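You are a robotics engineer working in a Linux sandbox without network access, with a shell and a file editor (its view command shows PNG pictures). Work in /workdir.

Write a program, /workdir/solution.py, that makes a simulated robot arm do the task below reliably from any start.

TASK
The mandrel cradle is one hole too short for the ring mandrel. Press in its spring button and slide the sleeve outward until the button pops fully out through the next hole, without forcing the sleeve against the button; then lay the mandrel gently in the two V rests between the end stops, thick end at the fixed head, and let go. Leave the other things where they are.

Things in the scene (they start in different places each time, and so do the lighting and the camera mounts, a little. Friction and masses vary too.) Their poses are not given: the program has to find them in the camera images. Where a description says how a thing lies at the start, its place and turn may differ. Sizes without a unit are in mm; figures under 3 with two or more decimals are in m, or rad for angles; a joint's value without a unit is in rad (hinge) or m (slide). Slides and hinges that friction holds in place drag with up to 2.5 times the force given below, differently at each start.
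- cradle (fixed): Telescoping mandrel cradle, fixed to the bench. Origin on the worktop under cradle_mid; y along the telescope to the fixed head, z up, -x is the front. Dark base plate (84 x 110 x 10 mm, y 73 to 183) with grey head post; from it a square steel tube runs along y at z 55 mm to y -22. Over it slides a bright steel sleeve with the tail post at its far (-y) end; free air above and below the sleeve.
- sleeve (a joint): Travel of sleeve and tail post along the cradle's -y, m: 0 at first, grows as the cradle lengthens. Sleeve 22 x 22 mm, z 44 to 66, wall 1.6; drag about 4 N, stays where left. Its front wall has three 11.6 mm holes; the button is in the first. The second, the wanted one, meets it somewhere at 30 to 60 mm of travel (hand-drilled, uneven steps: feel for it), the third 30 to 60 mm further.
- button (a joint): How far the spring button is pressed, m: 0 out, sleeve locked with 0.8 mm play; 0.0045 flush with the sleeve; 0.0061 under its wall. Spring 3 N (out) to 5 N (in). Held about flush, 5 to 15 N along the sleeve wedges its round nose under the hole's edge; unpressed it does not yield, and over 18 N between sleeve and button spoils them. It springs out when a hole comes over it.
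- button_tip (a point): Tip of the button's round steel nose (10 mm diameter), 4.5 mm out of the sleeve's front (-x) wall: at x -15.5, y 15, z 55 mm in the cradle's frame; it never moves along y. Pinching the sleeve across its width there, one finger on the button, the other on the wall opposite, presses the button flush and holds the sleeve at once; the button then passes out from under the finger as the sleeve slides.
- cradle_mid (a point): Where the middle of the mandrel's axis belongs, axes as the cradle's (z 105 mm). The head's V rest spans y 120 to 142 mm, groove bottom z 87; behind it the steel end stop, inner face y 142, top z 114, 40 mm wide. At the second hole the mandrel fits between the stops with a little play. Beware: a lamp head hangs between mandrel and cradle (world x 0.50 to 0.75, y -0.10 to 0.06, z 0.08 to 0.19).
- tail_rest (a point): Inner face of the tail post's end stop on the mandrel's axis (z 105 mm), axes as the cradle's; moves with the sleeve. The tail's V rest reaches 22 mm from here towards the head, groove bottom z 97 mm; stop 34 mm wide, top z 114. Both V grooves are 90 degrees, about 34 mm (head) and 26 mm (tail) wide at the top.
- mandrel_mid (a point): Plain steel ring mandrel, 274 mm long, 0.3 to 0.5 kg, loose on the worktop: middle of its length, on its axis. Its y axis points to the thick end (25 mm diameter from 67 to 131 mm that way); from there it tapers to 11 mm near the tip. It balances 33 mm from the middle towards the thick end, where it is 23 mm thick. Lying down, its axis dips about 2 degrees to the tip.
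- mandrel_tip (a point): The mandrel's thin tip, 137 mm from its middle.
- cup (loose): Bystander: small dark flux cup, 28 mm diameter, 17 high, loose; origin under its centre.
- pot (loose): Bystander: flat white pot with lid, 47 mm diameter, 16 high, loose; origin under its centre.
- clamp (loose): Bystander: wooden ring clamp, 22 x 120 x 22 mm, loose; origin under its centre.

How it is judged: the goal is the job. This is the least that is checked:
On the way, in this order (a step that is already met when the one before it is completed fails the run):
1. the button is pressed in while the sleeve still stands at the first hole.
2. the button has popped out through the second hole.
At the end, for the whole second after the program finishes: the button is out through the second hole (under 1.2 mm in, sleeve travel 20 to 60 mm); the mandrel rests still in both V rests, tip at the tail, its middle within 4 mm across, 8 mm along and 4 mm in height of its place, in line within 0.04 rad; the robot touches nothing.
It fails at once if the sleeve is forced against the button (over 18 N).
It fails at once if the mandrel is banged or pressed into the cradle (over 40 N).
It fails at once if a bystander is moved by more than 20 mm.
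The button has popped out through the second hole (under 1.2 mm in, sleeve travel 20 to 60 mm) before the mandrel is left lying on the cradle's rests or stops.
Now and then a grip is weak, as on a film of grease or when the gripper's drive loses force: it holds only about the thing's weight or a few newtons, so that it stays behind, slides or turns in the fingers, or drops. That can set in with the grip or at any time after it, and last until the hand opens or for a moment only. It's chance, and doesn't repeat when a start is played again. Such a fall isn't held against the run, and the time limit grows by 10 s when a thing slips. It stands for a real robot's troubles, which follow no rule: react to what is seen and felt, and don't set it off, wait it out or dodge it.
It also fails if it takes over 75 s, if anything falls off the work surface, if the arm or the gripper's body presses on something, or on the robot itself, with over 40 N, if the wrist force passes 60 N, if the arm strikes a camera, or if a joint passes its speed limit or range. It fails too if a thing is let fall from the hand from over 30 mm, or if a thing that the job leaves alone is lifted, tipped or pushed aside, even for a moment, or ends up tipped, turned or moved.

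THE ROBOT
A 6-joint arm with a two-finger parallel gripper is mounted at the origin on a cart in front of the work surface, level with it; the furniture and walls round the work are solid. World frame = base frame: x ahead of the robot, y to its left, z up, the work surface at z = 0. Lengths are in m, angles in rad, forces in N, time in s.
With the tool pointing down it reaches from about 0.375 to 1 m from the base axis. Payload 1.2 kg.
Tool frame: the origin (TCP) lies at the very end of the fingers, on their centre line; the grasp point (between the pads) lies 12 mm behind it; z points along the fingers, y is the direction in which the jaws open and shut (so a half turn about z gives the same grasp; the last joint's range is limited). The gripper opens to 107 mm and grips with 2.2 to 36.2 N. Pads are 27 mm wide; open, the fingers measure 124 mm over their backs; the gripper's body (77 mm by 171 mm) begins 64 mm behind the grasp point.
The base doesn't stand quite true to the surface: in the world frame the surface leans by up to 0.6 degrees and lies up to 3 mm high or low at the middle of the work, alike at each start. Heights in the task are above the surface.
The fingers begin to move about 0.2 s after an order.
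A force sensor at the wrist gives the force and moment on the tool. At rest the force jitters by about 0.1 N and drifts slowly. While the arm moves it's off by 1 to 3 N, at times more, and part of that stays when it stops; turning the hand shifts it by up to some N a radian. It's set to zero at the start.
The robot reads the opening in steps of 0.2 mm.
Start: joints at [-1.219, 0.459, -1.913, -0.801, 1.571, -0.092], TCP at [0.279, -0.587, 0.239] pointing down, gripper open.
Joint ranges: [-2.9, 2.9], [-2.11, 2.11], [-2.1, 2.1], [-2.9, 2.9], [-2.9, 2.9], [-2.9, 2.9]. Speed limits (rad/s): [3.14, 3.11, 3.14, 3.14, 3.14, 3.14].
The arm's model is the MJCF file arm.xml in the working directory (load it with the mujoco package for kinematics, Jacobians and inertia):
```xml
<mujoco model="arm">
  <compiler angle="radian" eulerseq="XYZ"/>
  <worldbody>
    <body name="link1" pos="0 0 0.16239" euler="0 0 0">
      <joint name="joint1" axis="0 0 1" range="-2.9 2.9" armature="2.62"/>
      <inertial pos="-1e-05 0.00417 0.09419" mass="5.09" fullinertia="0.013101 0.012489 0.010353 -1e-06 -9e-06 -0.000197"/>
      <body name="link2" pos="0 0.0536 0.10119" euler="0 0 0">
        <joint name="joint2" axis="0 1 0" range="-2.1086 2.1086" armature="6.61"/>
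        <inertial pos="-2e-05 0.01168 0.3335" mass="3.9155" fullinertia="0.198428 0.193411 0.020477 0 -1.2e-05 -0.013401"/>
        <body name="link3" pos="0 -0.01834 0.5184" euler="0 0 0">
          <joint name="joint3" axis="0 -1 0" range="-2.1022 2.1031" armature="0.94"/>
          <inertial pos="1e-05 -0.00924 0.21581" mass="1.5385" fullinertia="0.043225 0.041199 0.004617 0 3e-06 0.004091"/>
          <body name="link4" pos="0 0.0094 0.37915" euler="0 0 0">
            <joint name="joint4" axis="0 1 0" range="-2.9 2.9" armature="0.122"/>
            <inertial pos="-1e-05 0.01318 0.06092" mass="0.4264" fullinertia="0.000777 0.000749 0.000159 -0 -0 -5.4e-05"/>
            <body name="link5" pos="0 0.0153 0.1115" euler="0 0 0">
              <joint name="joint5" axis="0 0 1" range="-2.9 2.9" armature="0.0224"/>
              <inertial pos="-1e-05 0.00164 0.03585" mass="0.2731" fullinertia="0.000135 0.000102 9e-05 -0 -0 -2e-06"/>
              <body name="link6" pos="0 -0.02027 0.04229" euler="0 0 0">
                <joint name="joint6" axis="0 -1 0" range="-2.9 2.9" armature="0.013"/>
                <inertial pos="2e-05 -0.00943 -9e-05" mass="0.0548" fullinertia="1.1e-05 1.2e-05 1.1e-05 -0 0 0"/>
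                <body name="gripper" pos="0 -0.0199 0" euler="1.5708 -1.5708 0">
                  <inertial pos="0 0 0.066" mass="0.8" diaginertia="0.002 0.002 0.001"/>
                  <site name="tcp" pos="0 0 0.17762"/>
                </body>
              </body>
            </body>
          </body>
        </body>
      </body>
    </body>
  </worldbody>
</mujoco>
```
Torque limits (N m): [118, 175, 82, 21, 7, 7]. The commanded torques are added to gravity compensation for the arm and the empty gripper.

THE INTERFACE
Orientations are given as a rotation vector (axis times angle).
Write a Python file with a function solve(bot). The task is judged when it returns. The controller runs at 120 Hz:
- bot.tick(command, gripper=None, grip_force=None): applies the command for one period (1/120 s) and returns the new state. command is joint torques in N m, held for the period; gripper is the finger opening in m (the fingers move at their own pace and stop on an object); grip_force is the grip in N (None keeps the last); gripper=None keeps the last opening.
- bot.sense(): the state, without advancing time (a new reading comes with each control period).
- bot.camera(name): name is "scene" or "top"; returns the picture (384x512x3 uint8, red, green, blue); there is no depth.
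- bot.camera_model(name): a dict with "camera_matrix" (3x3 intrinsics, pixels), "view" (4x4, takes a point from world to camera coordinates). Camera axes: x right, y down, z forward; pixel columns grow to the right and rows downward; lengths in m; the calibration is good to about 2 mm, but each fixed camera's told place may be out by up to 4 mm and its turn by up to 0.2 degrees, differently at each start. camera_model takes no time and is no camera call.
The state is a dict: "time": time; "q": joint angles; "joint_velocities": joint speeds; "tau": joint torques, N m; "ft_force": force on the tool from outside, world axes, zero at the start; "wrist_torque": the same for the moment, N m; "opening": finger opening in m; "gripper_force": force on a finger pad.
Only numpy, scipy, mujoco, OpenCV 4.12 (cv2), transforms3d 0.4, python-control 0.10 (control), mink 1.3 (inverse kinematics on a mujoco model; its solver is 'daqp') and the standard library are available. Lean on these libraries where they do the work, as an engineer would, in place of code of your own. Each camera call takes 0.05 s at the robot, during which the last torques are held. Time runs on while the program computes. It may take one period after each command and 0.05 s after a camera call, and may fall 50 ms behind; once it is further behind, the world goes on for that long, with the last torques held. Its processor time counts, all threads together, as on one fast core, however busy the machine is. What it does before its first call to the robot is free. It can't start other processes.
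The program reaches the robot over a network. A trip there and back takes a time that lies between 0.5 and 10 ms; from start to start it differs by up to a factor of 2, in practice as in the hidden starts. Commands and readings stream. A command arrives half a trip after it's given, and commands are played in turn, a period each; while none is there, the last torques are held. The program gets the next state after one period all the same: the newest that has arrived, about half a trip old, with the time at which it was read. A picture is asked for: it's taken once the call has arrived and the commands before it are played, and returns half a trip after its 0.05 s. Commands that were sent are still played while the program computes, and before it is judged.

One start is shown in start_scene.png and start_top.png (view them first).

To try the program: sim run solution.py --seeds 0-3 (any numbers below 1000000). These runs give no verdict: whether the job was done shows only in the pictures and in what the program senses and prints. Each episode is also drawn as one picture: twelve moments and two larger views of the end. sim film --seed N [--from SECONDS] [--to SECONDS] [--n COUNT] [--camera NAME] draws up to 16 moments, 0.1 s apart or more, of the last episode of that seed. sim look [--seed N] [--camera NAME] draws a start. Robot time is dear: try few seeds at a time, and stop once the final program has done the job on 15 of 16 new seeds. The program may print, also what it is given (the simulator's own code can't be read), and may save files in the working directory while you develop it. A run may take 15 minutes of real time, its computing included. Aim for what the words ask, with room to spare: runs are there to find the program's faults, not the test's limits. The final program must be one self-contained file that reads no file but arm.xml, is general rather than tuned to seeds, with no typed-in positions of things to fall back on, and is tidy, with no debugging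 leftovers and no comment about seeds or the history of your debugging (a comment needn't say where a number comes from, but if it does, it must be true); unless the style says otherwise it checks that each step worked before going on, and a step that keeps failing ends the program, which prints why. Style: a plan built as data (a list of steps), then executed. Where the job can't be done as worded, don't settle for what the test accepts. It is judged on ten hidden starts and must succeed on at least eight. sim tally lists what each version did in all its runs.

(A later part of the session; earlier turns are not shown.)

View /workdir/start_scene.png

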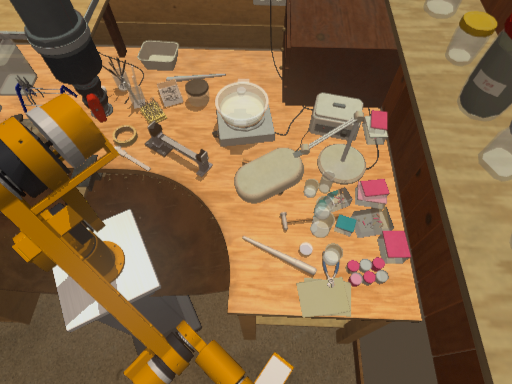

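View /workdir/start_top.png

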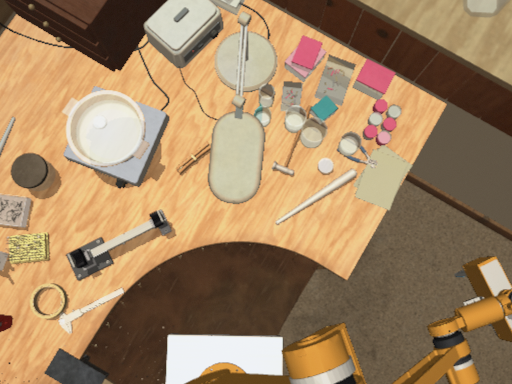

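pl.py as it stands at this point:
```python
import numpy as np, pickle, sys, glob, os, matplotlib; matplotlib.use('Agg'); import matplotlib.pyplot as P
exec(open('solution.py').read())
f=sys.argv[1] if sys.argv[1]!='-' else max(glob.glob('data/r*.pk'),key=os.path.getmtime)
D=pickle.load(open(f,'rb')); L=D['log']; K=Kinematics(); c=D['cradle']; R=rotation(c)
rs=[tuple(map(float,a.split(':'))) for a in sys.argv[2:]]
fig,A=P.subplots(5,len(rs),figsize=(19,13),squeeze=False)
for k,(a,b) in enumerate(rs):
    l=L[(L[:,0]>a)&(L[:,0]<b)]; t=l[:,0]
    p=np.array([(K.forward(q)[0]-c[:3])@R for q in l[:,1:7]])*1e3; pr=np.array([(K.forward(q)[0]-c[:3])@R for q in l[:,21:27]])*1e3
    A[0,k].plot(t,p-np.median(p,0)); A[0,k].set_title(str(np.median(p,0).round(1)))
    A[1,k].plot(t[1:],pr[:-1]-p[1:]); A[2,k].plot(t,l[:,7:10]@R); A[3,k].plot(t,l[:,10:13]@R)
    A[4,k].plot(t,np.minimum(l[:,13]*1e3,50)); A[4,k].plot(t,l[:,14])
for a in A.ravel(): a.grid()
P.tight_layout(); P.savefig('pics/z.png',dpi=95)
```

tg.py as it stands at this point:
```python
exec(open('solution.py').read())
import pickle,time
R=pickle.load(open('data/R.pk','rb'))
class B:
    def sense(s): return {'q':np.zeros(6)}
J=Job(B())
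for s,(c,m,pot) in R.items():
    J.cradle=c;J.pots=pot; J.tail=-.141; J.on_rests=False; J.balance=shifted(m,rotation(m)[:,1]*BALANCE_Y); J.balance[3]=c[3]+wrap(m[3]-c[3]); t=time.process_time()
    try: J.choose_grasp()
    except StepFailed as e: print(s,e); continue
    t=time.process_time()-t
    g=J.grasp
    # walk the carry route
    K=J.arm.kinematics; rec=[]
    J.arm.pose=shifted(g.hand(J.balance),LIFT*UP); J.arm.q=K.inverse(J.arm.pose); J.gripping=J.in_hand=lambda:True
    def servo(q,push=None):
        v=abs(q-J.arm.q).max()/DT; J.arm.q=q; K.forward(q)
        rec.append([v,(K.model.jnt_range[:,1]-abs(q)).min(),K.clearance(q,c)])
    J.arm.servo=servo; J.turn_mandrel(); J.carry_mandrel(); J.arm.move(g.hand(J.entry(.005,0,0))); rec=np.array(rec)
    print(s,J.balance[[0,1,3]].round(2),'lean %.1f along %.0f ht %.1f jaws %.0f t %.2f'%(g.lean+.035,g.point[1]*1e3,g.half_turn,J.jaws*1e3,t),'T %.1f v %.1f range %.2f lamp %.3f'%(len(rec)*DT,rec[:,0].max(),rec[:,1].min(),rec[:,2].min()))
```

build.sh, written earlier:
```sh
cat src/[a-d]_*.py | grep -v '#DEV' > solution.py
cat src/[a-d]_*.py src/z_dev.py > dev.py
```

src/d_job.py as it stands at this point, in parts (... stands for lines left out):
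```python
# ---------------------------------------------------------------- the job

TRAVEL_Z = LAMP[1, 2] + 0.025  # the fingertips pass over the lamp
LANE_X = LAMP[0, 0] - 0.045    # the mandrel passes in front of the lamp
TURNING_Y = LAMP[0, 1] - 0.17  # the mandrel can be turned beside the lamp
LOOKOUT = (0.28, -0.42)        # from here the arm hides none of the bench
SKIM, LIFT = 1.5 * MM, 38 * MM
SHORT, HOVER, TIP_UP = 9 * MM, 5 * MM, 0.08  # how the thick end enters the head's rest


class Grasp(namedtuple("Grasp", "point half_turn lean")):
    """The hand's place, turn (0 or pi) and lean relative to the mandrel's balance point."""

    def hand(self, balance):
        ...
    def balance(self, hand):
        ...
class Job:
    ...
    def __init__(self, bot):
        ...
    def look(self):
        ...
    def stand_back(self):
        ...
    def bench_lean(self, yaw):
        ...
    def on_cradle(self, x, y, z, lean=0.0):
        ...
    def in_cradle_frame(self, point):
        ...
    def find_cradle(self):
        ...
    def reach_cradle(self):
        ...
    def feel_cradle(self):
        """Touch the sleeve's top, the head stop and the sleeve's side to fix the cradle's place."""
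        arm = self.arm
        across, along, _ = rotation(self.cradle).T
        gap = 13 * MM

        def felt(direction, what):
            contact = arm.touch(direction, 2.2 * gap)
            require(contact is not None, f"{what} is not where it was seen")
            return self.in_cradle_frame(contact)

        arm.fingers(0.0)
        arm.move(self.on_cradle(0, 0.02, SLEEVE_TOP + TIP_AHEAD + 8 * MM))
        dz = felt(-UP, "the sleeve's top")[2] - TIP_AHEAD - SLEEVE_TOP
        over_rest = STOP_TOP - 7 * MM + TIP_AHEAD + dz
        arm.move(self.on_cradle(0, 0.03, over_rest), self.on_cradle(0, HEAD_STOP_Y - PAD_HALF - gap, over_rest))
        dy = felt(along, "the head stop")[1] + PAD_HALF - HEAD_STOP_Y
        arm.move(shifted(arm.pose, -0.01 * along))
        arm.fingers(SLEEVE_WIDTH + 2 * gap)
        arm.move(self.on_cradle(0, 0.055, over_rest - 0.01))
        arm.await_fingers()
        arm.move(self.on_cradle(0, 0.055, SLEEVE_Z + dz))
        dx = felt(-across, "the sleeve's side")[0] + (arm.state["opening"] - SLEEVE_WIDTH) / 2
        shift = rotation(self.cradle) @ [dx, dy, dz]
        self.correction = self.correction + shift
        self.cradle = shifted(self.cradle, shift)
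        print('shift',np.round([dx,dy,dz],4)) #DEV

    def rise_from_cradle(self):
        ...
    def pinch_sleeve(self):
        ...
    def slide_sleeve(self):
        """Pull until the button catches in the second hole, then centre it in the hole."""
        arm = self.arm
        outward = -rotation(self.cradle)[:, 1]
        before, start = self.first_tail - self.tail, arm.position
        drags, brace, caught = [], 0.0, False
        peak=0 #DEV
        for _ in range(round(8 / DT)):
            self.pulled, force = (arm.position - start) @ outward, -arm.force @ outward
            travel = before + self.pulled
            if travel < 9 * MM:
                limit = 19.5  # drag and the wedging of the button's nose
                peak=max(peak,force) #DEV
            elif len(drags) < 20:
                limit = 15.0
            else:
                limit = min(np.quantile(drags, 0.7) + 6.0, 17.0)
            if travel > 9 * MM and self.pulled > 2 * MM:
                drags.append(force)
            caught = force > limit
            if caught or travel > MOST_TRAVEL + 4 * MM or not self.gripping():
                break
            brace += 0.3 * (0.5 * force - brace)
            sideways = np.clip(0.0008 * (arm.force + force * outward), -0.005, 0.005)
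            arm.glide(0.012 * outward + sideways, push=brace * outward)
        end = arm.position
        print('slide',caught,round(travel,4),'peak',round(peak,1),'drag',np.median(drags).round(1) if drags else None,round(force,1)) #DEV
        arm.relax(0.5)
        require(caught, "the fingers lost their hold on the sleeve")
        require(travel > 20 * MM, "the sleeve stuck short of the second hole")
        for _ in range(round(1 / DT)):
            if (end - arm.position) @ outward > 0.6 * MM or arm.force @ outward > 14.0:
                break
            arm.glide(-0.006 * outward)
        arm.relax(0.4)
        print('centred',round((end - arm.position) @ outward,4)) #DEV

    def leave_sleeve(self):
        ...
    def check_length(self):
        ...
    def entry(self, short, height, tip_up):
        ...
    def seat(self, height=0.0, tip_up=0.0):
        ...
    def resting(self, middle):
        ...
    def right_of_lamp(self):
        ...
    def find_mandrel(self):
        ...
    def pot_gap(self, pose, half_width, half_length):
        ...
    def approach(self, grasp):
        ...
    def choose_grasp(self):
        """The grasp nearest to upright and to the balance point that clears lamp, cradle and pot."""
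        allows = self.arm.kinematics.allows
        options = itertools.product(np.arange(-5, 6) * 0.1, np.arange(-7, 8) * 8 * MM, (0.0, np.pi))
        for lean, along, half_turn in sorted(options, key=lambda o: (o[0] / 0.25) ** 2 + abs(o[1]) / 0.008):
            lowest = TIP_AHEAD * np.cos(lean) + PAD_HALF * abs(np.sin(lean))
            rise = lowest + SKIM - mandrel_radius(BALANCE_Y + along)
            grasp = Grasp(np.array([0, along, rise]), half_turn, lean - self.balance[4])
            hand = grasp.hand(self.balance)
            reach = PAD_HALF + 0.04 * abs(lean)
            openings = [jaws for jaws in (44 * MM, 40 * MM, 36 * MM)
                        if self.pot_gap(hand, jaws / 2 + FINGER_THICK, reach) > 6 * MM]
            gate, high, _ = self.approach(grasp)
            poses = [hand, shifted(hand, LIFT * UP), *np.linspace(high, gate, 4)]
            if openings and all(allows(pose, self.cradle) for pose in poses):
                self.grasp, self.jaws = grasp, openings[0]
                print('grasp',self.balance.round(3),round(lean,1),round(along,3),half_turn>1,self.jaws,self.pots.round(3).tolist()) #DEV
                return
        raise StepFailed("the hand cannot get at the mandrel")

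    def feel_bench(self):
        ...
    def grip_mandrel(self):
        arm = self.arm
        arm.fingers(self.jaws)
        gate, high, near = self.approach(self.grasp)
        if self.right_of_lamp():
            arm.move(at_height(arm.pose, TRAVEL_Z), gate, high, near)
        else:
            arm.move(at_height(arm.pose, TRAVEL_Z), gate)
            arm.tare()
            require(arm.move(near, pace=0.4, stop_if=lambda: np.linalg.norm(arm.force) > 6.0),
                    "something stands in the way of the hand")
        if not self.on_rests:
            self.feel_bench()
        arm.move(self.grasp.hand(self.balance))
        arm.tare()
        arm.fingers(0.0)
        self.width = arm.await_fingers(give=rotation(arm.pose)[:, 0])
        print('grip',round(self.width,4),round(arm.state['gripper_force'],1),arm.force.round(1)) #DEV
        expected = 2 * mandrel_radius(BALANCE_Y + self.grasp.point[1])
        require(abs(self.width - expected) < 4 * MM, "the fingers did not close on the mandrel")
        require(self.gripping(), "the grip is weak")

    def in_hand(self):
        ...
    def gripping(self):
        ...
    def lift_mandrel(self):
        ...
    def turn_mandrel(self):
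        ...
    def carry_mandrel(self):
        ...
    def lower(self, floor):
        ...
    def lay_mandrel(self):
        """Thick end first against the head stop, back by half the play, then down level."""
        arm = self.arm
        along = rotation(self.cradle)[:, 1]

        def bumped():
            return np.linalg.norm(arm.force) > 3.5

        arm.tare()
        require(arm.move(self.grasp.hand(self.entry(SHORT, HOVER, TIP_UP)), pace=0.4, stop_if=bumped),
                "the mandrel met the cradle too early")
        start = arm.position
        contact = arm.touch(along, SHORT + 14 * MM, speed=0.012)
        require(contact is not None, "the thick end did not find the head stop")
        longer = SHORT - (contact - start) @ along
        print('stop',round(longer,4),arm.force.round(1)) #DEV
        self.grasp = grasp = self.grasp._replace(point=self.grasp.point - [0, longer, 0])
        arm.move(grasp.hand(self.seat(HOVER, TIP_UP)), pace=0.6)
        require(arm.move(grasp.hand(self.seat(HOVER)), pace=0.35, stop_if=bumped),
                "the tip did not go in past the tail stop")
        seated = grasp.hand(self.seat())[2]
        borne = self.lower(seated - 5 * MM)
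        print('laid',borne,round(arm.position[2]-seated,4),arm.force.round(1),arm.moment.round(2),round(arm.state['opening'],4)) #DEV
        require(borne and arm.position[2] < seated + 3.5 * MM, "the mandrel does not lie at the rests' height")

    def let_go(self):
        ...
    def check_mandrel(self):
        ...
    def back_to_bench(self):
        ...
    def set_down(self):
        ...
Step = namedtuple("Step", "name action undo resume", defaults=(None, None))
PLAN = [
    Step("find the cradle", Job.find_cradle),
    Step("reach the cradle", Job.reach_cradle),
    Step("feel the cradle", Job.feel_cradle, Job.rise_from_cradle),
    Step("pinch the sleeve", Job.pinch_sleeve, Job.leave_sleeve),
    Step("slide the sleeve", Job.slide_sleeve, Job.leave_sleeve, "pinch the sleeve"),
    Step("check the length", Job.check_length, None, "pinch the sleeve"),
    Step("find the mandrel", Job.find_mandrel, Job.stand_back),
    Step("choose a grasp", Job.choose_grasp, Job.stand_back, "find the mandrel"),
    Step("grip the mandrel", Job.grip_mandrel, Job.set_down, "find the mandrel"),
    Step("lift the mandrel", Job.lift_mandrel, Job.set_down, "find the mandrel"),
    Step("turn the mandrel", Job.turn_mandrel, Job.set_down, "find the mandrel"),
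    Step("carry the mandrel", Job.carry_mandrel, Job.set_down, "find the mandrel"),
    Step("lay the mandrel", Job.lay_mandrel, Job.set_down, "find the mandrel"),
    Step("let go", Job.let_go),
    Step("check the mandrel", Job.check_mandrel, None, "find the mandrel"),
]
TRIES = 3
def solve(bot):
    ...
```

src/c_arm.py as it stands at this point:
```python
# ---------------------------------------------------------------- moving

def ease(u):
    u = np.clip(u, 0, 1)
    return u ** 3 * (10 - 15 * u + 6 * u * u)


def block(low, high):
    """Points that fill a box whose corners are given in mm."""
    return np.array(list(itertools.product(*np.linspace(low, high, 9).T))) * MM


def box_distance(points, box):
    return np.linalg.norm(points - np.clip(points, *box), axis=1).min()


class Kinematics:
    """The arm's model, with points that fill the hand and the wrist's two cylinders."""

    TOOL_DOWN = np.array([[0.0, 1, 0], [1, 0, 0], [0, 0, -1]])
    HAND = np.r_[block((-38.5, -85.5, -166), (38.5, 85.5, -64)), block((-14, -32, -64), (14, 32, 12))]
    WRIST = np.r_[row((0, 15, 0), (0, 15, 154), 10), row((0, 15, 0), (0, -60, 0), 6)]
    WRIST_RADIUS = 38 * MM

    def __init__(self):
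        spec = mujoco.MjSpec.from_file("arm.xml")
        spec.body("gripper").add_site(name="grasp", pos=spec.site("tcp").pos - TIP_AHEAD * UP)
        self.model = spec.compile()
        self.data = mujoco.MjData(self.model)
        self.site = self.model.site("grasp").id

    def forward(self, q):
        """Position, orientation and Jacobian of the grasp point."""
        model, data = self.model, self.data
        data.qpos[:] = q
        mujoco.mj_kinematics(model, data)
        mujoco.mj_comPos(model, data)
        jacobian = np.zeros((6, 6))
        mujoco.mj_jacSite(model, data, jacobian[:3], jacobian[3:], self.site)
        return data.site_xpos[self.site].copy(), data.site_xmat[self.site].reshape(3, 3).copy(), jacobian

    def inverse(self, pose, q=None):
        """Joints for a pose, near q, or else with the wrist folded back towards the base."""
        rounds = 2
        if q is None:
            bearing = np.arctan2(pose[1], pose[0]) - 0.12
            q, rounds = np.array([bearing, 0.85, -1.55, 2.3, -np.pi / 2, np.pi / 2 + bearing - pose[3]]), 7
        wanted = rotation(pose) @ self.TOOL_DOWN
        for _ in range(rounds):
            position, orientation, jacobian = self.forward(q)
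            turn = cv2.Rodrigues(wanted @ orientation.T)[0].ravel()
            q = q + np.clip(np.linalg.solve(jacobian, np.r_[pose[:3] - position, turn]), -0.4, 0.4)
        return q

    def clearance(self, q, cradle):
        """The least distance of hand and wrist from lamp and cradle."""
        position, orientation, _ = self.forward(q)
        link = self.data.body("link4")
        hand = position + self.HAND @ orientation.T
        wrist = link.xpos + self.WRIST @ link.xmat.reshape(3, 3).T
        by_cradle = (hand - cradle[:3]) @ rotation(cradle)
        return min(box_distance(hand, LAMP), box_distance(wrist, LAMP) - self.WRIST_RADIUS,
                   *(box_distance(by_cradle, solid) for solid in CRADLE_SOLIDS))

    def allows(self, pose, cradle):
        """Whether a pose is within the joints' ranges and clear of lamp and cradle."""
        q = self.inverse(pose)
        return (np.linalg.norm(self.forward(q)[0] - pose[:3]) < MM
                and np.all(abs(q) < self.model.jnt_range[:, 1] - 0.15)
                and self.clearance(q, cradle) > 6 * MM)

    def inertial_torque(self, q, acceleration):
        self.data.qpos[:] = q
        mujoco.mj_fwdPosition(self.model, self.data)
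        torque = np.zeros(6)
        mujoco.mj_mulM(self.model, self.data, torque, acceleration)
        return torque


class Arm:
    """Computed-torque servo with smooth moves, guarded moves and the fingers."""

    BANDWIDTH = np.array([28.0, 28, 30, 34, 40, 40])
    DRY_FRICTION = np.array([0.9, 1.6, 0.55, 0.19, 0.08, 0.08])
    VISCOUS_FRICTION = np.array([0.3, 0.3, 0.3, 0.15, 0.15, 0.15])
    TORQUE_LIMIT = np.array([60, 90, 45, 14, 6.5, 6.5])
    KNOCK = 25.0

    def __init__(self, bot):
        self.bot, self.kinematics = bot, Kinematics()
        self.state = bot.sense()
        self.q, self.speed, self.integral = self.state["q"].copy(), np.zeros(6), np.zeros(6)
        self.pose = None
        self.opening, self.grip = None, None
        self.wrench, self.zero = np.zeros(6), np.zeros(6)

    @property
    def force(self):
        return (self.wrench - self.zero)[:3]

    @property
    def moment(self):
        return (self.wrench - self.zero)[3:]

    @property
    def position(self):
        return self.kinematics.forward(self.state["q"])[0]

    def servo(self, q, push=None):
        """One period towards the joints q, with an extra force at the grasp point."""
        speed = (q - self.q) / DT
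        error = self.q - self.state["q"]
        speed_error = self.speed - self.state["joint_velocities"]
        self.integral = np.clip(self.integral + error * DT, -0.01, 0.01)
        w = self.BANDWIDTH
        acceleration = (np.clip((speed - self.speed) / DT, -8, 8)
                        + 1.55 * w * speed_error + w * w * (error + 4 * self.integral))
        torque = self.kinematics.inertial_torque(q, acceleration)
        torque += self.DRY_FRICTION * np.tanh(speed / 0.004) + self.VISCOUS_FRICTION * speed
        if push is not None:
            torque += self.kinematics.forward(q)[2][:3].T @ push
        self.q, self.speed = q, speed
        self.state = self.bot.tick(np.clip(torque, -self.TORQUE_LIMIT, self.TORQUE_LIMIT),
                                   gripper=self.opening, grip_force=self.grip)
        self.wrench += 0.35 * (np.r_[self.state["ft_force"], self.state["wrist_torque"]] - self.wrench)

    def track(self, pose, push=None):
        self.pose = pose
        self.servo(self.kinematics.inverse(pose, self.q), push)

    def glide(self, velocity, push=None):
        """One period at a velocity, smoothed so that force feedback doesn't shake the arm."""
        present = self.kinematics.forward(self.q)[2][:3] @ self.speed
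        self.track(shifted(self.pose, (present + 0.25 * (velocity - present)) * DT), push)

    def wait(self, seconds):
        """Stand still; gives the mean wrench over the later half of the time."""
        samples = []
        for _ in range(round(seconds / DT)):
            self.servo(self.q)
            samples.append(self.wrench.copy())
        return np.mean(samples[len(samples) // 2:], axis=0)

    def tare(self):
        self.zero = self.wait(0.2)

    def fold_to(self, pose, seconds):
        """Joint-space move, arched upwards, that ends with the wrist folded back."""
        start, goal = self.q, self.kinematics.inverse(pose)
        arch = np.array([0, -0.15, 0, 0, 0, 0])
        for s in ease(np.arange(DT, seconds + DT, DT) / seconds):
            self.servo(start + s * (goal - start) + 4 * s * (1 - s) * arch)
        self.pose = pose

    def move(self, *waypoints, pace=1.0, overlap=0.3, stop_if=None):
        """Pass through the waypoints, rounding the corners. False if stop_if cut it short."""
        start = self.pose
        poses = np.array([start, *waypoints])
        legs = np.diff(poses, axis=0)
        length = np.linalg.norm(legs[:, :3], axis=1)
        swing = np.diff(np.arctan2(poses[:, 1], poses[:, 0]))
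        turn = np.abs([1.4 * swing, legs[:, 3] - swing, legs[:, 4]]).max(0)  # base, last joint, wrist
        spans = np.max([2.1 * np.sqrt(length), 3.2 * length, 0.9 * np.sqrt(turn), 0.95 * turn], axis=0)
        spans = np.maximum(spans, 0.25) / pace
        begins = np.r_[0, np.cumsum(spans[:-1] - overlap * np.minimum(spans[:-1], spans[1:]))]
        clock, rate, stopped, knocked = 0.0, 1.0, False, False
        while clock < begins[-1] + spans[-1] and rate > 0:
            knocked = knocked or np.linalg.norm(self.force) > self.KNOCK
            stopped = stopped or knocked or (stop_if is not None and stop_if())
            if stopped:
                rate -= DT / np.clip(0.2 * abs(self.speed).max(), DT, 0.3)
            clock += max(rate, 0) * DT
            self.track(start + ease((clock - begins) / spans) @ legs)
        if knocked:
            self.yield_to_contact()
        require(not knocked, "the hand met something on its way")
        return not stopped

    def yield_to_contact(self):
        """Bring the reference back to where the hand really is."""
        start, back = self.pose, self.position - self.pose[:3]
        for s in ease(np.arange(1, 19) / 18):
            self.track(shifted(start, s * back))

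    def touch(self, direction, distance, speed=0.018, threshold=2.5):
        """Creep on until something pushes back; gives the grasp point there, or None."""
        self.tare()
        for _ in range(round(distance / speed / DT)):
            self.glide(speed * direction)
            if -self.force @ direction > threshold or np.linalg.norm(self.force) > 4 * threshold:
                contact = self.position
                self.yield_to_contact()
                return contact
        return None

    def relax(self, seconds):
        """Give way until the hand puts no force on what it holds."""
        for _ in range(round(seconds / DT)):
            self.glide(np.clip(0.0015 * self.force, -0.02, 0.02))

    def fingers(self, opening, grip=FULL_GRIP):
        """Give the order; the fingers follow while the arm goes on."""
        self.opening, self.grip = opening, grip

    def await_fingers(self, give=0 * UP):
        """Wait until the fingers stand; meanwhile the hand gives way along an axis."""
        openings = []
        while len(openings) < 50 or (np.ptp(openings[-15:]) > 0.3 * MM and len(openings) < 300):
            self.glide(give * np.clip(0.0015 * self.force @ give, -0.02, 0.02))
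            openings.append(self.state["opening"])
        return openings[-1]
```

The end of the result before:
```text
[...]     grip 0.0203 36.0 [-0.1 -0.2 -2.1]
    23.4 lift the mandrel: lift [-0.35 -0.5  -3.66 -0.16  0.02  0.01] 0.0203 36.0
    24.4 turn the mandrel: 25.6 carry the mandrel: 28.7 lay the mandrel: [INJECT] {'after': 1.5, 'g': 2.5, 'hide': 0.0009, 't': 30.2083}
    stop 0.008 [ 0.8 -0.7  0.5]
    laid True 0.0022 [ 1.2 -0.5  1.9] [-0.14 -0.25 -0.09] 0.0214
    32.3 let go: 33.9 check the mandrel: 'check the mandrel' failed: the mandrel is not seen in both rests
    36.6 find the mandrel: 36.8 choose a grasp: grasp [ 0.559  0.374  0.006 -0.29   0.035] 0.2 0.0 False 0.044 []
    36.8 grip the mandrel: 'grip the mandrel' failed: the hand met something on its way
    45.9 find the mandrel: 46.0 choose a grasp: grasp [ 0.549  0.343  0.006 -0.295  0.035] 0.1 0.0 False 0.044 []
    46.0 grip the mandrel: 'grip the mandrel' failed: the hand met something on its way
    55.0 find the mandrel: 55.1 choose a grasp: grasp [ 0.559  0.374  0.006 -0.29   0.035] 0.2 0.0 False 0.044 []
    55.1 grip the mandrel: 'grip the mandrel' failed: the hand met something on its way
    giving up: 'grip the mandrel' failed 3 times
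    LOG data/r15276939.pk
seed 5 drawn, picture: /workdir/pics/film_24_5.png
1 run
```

```bash
cd /workdir; python pl.py data/r15276939.pk 29.8:34 36.8:42; python - <<'E'
import pickle,cv2,numpy as np
D=pickle.load(open('data/r15276939.pk','rb'))
cv2.imwrite('pics/z2.png',np.hstack([cv2.resize(D['pics'][k][1][150:300,20:220,::-1],None,fx=4,fy=4,interpolation=cv2.INTER_CUBIC) for k in (3,-1)]))
E
```

View /workdir/pics/z.png

View /workdir/pics/z2.png

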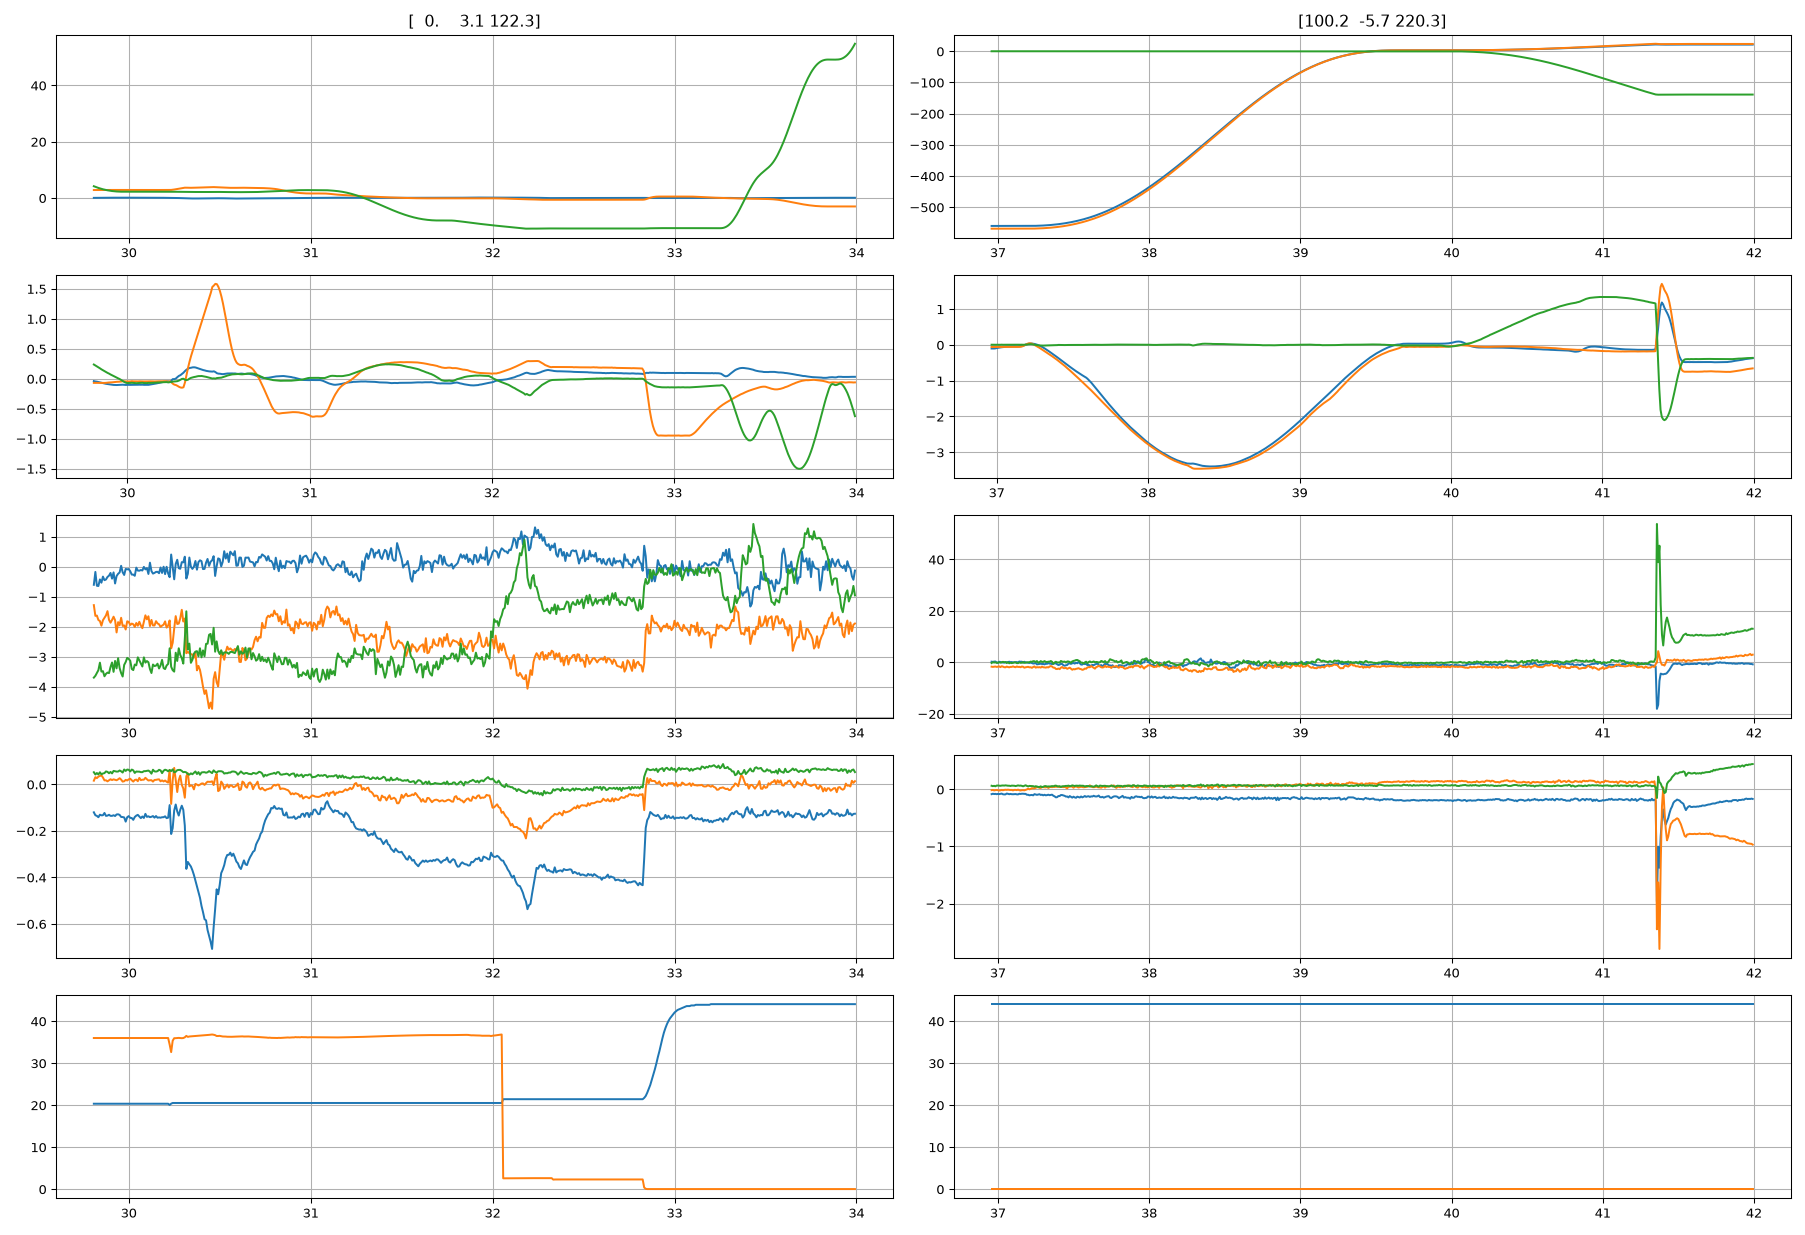

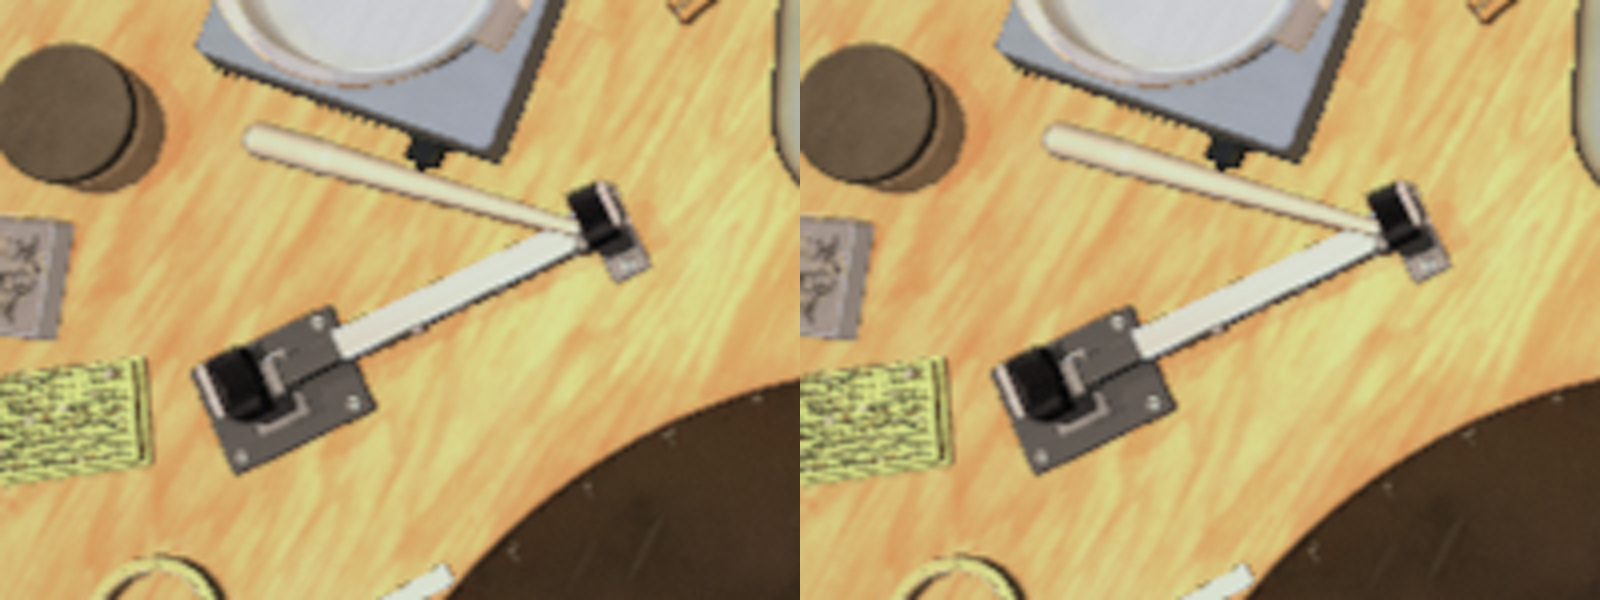

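```bash
cd /workdir; python - <<'E'
import subprocess,cv2,numpy as np
o=subprocess.run('sim film --seed 5 --from 30.1 --to 33.4 --n 16',shell=True,capture_output=True,text=True).stdout; print(o)
im=cv2.imread(o.split()[-1]); print(im.shape)
h,w=im.shape[0]//4,im.shape[1]//4
T=[cv2.resize(im[i*h:(i+1)*h,j*w:(j+1)*w][int(.2*h):int(.47*h),int(.22*w):int(.48*w)],None,fx=6,fy=6,interpolation=cv2.INTER_CUBIC) for i in range(4) for j in range(4)]
cv2.imwrite('pics/z.png',np.vstack([np.hstack(T[i:i+4]) for i in range(0,16,4)]))
E
```

View /workdir/pics/z.png

```text
picture: /workdir/pics/part_1_5.png

(900, 1200, 3)
```

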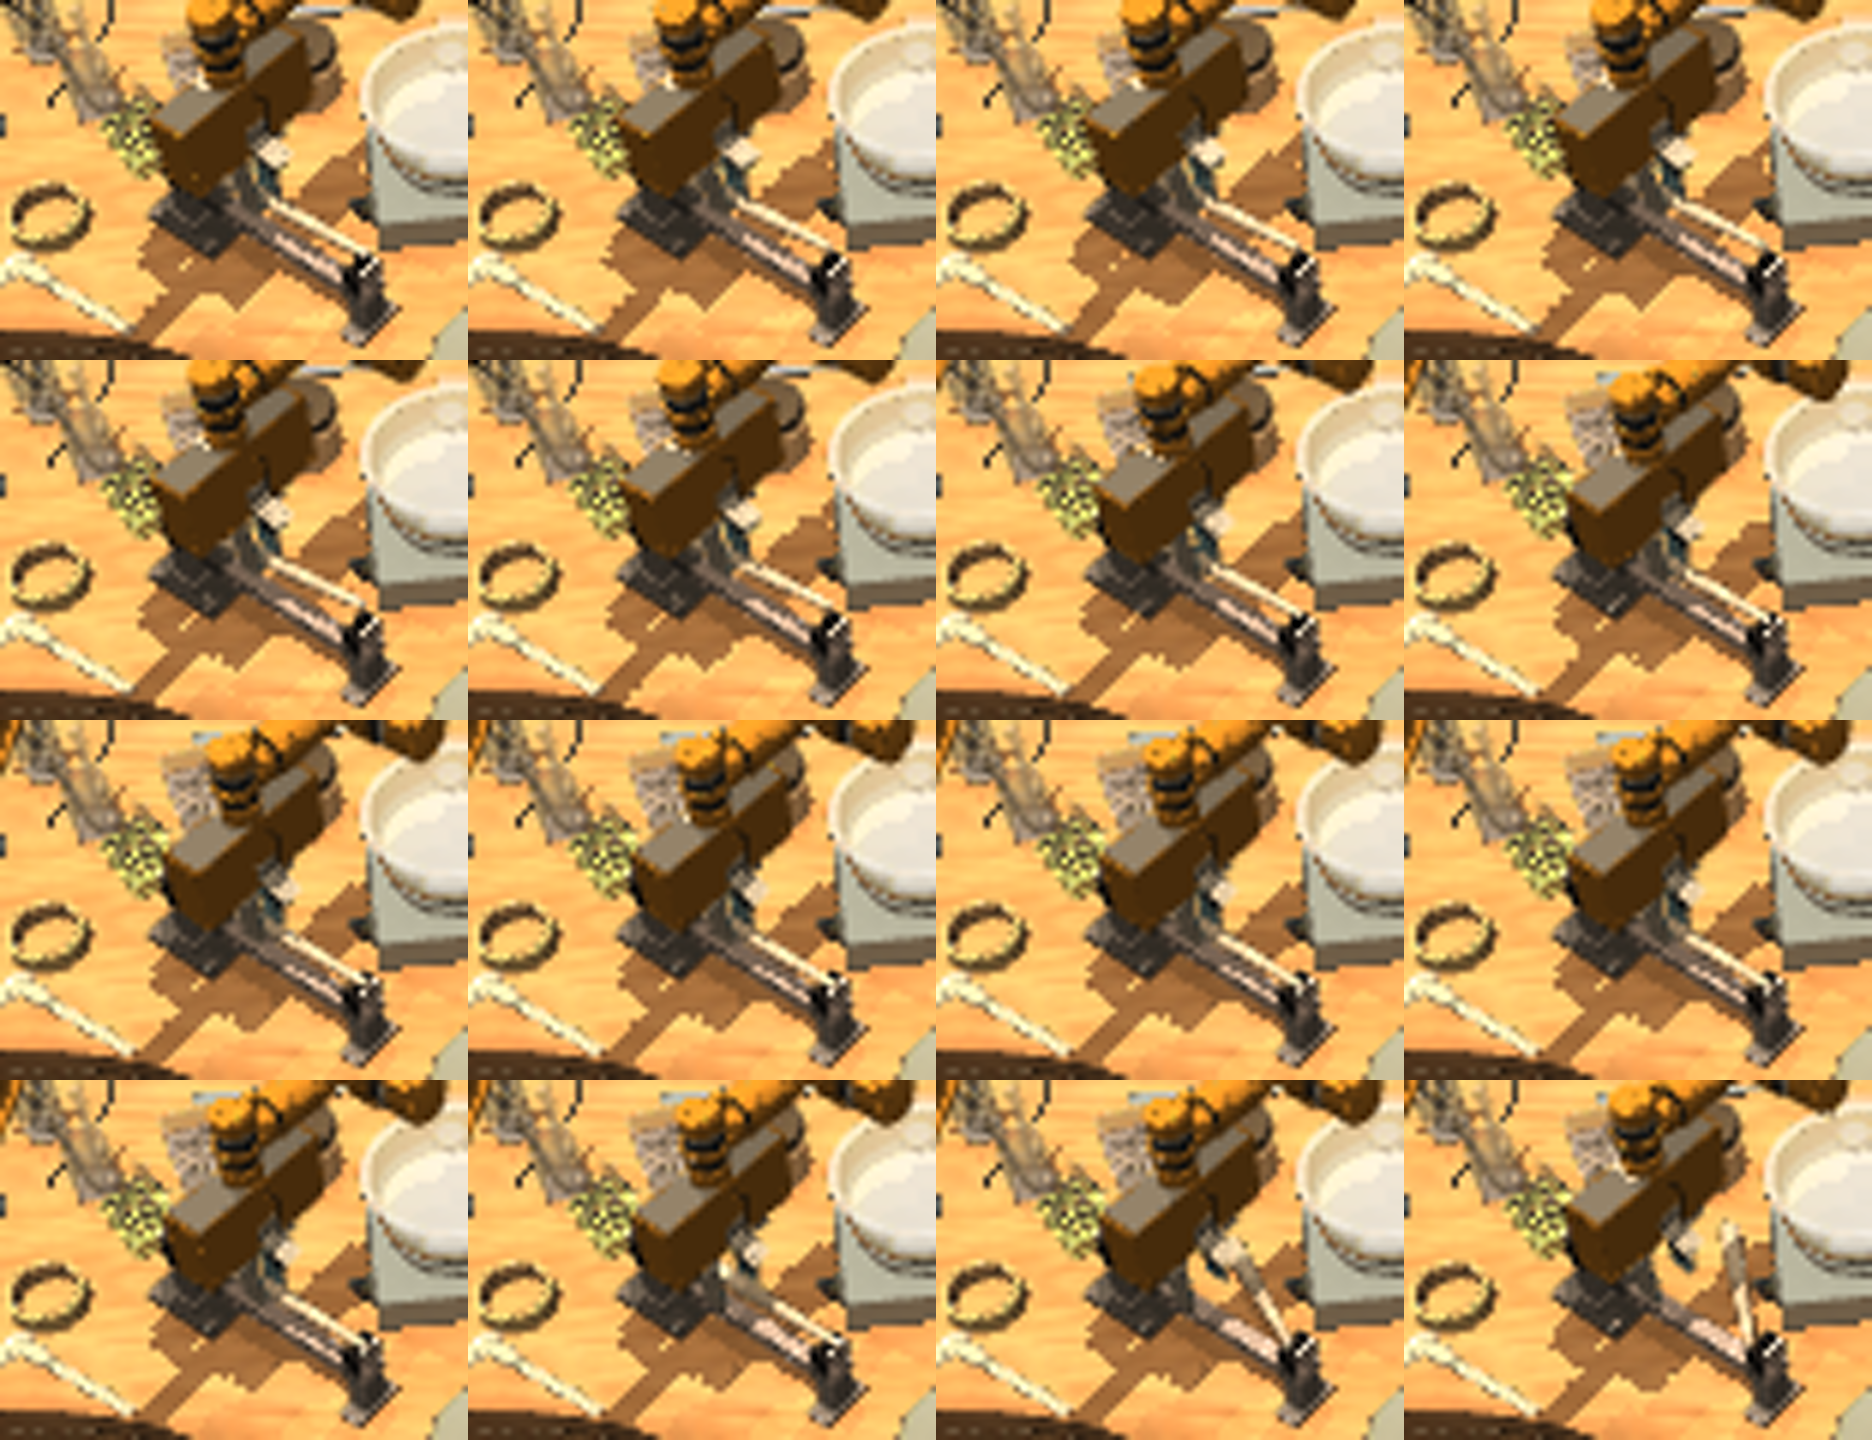

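```bash
cd /workdir; python - <<'E'
s=open('src/d_job.py').read()
s=s.replace('''        self.correction = self.correction + shift
''','''        sight = self.cradle[:3] - np.linalg.inv(self.bot.camera_model("top")["view"])[:3, 3]
        self.correction = shift - sight * dz / sight[2]  # less the parallax due to the bench's height
''')
s=s.replace("SHORT, HOVER, TIP_UP = 9 * MM, 5 * MM, 0.08  # how the thick end enters the head's rest","# How the thick end enters the head's rest: near enough to the stop to stay in the V if it slips.\nSHORT, HOVER, TIP_UP = 6 * MM, 5 * MM, 0.08")
s=s.replace("np.arange(-5, 6) * 0.1","np.arange(-4, 5) * 0.1").replace("(o[0] / 0.25) ** 2","(o[0] / 0.3) ** 2")
s=s.replace("require(arm.move(near, pace=0.4, stop_if=lambda: np.linalg.norm(arm.force) > 6.0),","require(arm.move(near, pace=0.6 if self.on_rests else 0.2, stop_if=lambda: arm.pushed(6.0)),")
s=s.replace("return np.linalg.norm(arm.force) > 3.5","return arm.pushed(3.5)")
s=s.replace("limit = 19.5  # drag and the wedging of the button's nose","limit = 22.0  # drag, plus wedging the nose of the button, which is held flush")
s=s.replace("limit = min(np.quantile(drags, 0.7) + 6.0, 17.0)","limit = min(np.quantile(drags, 0.7) + 6.0, 18.0)")
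s=s.replace("SHORT + 14 * MM","SHORT + 16 * MM")
open('src/d_job.py','w').write(s)
s=open('src/c_arm.py').read()
s=s.replace('''    @property
    def moment(self):
        return (self.wrench - self.zero)[3:]

''','''    @property #DEV
    def moment(self): #DEV
        return np.zeros(1) #DEV
''')
s=s.replace('''    def servo(self''','''    def pushed(self, limit):
        return np.linalg.norm(self.force) > limit

    def servo(self''').replace("np.linalg.norm(self.force) > self.KNOCK","self.pushed(self.KNOCK)").replace("np.linalg.norm(self.force) > 4 * threshold","self.pushed(4 * threshold)")
s=s.replace("self.wrench, self.zero = np.zeros(6), np.zeros(6)","self.reading, self.zero = np.zeros(3), np.zeros(3)").replace("(self.wrench - self.zero)[:3]","self.reading - self.zero")
s=s.replace('self.wrench += 0.35 * (np.r_[self.state["ft_force"], self.state["wrist_torque"]] - self.wrench)','self.reading = self.reading + 0.35 * (self.state["ft_force"] - self.reading)').replace("self.wrench.copy()","self.reading").replace("mean wrench","mean force reading")
open('src/c_arm.py','w').write(s)
E
sh build.sh; python tg.py | awk '!/lean 0.0 along 0 .*lamp 0.0[1-9]/'
(cat dev.py; echo "FAULTS=[('lay the mandrel',dict(after=1.5,g=2.5,hide=.0009))]") > f3.py
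(cat dev.py; echo "FAULTS=[('slide the sleeve',dict(after=0,g=2.2)),('lift the mandrel',dict(after=0.,g=2.2,hide=.0009))]") > f2.py
sim run f3.py --seeds 5-5;  sim run f2.py --seeds 100-100
```

```text
0 [ 0.54 -0.11  3.41] lean -0.2 along 40 ht 0.0 jaws 44 t 0.08 T 7.8 v 1.9 range 0.28 lamp 0.007
2 [ 0.54 -0.32  3.37] lean 0.0 along -24 ht 0.0 jaws 36 t 0.01 T 7.3 v 1.8 range 0.42 lamp 0.013
4 [ 0.49 -0.16  0.44] lean 0.3 along 0 ht 0.0 jaws 44 t 0.01 T 4.8 v 1.1 range 0.31 lamp 0.010
5 [ 0.47 -0.12 -0.04] lean 0.4 along 0 ht 0.0 jaws 44 t 0.02 T 4.8 v 1.3 range 0.24 lamp 0.009
100 [ 0.48 -0.12  0.41] lean 0.4 along -32 ht 0.0 jaws 44 t 0.11 T 4.8 v 1.1 range 0.17 lamp 0.007
102 [ 0.5  -0.16  0.53] lean 0.2 along -16 ht 0.0 jaws 44 t 0.04 T 4.9 v 1.3 range 0.36 lamp 0.007
104 [ 0.5  -0.14  0.13] lean 0.3 along 0 ht 0.0 jaws 44 t 0.01 T 4.8 v 1.1 range 0.31 lamp 0.007
108 [ 0.55 -0.14  3.42] lean -0.4 along 0 ht 0.0 jaws 44 t 0.02 T 8.0 v 2.0 range 0.12 lamp 0.007
112 [ 0.49 -0.13 -0.14] lean 0.2 along 0 ht 0.0 jaws 44 t 0.01 T 4.6 v 1.1 range 0.38 lamp 0.011
114 [ 0.49 -0.13  0.22] lean 0.3 along -8 ht 0.0 jaws 44 t 0.03 T 4.7 v 1.4 range 0.30 lamp 0.007
122 [ 0.5  -0.17  0.46] lean 0.3 along 0 ht 0.0 jaws 44 t 0.01 T 4.7 v 1.2 range 0.31 lamp 0.011
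129 [ 0.52 -0.15  0.47] lean 0.3 along -8 ht 0.0 jaws 44 t 0.03 T 5.1 v 1.4 range 0.30 lamp 0.007
133 [ 0.46 -0.14  0.13] lean 0.3 along 0 ht 0.0 jaws 44 t 0.01 T 4.7 v 1.3 range 0.31 lamp 0.011
135 [ 0.49 -0.15  0.43] lean 0.4 along 0 ht 0.0 jaws 44 t 0.03 T 5.0 v 1.5 range 0.24 lamp 0.007
139 [ 0.48 -0.16  0.43] lean 0.3 along 0 ht 0.0 jaws 44 t 0.01 T 4.5 v 1.1 range 0.31 lamp 0.012
156 [ 0.47 -0.11 -0.24] lean 0.4 along 0 ht 0.0 jaws 44 t 0.03 T 4.7 v 1.3 range 0.24 lamp 0.009
seed 5: ran (53.43 s, 0.28 s of it while the program computed)
  peaks (forces smoothed over 0.04 s; joint_speed as a share of its limit): {'wrist_N': 15.57, 'joint_speed': 0.67}
  printed:
    0.0 find the cradle: 0.1 reach the cradle: 3.5 feel the cradle: shift [ 0.0008  0.0052 -0.0053]
    10.6 pinch the sleeve: pinch 0.0219 36.0 [ 0.3  0.  -0.6]
    11.8 slide the sleeve: slide True 0.0345 peak 16.1 drag 10.2 16.6
    centred 0.0007
    16.1 check the length: tail -0.1042 -0.1382
    17.8 find the mandrel: 17.9 choose a grasp: grasp [ 0.466 -0.114  0.006 -0.048  0.035] 0.3 -0.008 False 0.044 [[0.604, -0.258]]
    17.9 grip the mandrel: bench 0.0036
    grip 0.0213 35.6 [ 0.1 -0.2 -1.5]
    23.4 lift the mandrel: lift [-0.33 -0.47 -3.74] 0.0213 35.5
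    24.4 turn the mandrel: 25.5 carry the mandrel: 28.7 lay the mandrel: [INJECT] {'after': 1.5, 'g': 2.5, 'hide': 0.0009, 't': 30.2333}
    stop -0.0064 [-0.1 -1.2  0.2]
    'lay the mandrel' failed: the tip did not go in past the tail stop
    36.8 find the mandrel: 36.9 choose a grasp: grasp [ 0.436  0.332  0.099  0.438 -0.008] 0.0 0.0 False 0.044 []
    36.9 grip the mandrel: grip 0.0217 36.0 [-0.2 -0.  -0.9]
    41.8 lift the mandrel: lift [-0.58 -0.17 -4.19] 0.0217 36.0
    42.8 turn the mandrel: 42.8 carry the mandrel: 43.1 lay the mandrel: stop -0.0027 [ 0.4 -0.8 -0.6]
    laid True 0.0 [0.7 0.8 1.9] [0.] 0.0223
    47.6 let go: 49.2 check the mandrel: along 0.0042
    done: the mandrel lies in the lengthened cradle
    LOG data/r15444764.pk
seed 5 drawn, picture: /workdir/pics/film_25_5.png
1 run
seed 100: ran (52.03 s, 0.61 s of it while the program computed)
  peaks (forces smoothed over 0.04 s; joint_speed as a share of its limit): {'wrist_N': 12.14, 'joint_speed': 0.65}
  printed:
    0.0 find the cradle: 0.1 reach the cradle: 3.5 feel the cradle: shift [ 0.0047  0.0077 -0.0047]
    10.5 pinch the sleeve: pinch 0.0219 36.0 [-0.2 -0.9 -0.9]
    11.7 slide the sleeve: [INJECT] {'after': 0, 'g': 2.2, 't': 11.725}
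    slide False 0.0 peak 0 drag None -0.8
    'slide the sleeve' failed: the fingers lost their hold on the sleeve
    tail -0.107 -0.1072
    13.8 pinch the sleeve: pinch 0.0219 36.0 [-0.4 -0.5 -0.6]
    15.5 slide the sleeve: slide True 0.0338 peak 11.1 drag 5.6 11.9
    centred 0.0007
    19.6 check the length: tail -0.107 -0.14
    21.3 find the mandrel: 21.4 choose a grasp: grasp [ 0.474 -0.118  0.007  0.411  0.035] 0.4 -0.04 False 0.044 [[0.627, -0.271]]
    21.4 grip the mandrel: bench 0.0033
    grip 0.0186 35.8 [ 0.3  0.1 -1. ]
    26.8 lift the mandrel: [INJECT] {'after': 0.0, 'g': 2.2, 'hide': 0.0009, 't': 26.775}
    lift [-0.01 -0.3  -2.65] 0.0176 34.5
    'lift the mandrel' failed: the mandrel slipped as it was lifted
    31.9 find the mandrel: 32.0 choose a grasp: grasp [ 0.476 -0.118  0.01   0.428  0.035] 0.4 -0.04 False 0.044 [[0.627, -0.271]]
    32.0 grip the mandrel: bench -0.0003
    grip 0.0186 35.8 [ 0.2  0.2 -1. ]
    36.6 lift the mandrel: lift [-0.21 -0.27 -4.9 ] 0.0186 35.7
    37.6 turn the mandrel: 39.0 carry the mandrel: 41.9 lay the mandrel: stop -0.0032 [ 0.3 -0.7 -0.1]
    laid True -0.0001 [ 0.7 -0.   1.8] [0.] 0.0192
    46.6 let go: 48.2 check the mandrel: along 0.003
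    done: the mandrel lies in the lengthened cradle
    LOG data/r15506122.pk
seed 100 drawn, picture: /workdir/pics/film_26_100.png
1 run
```

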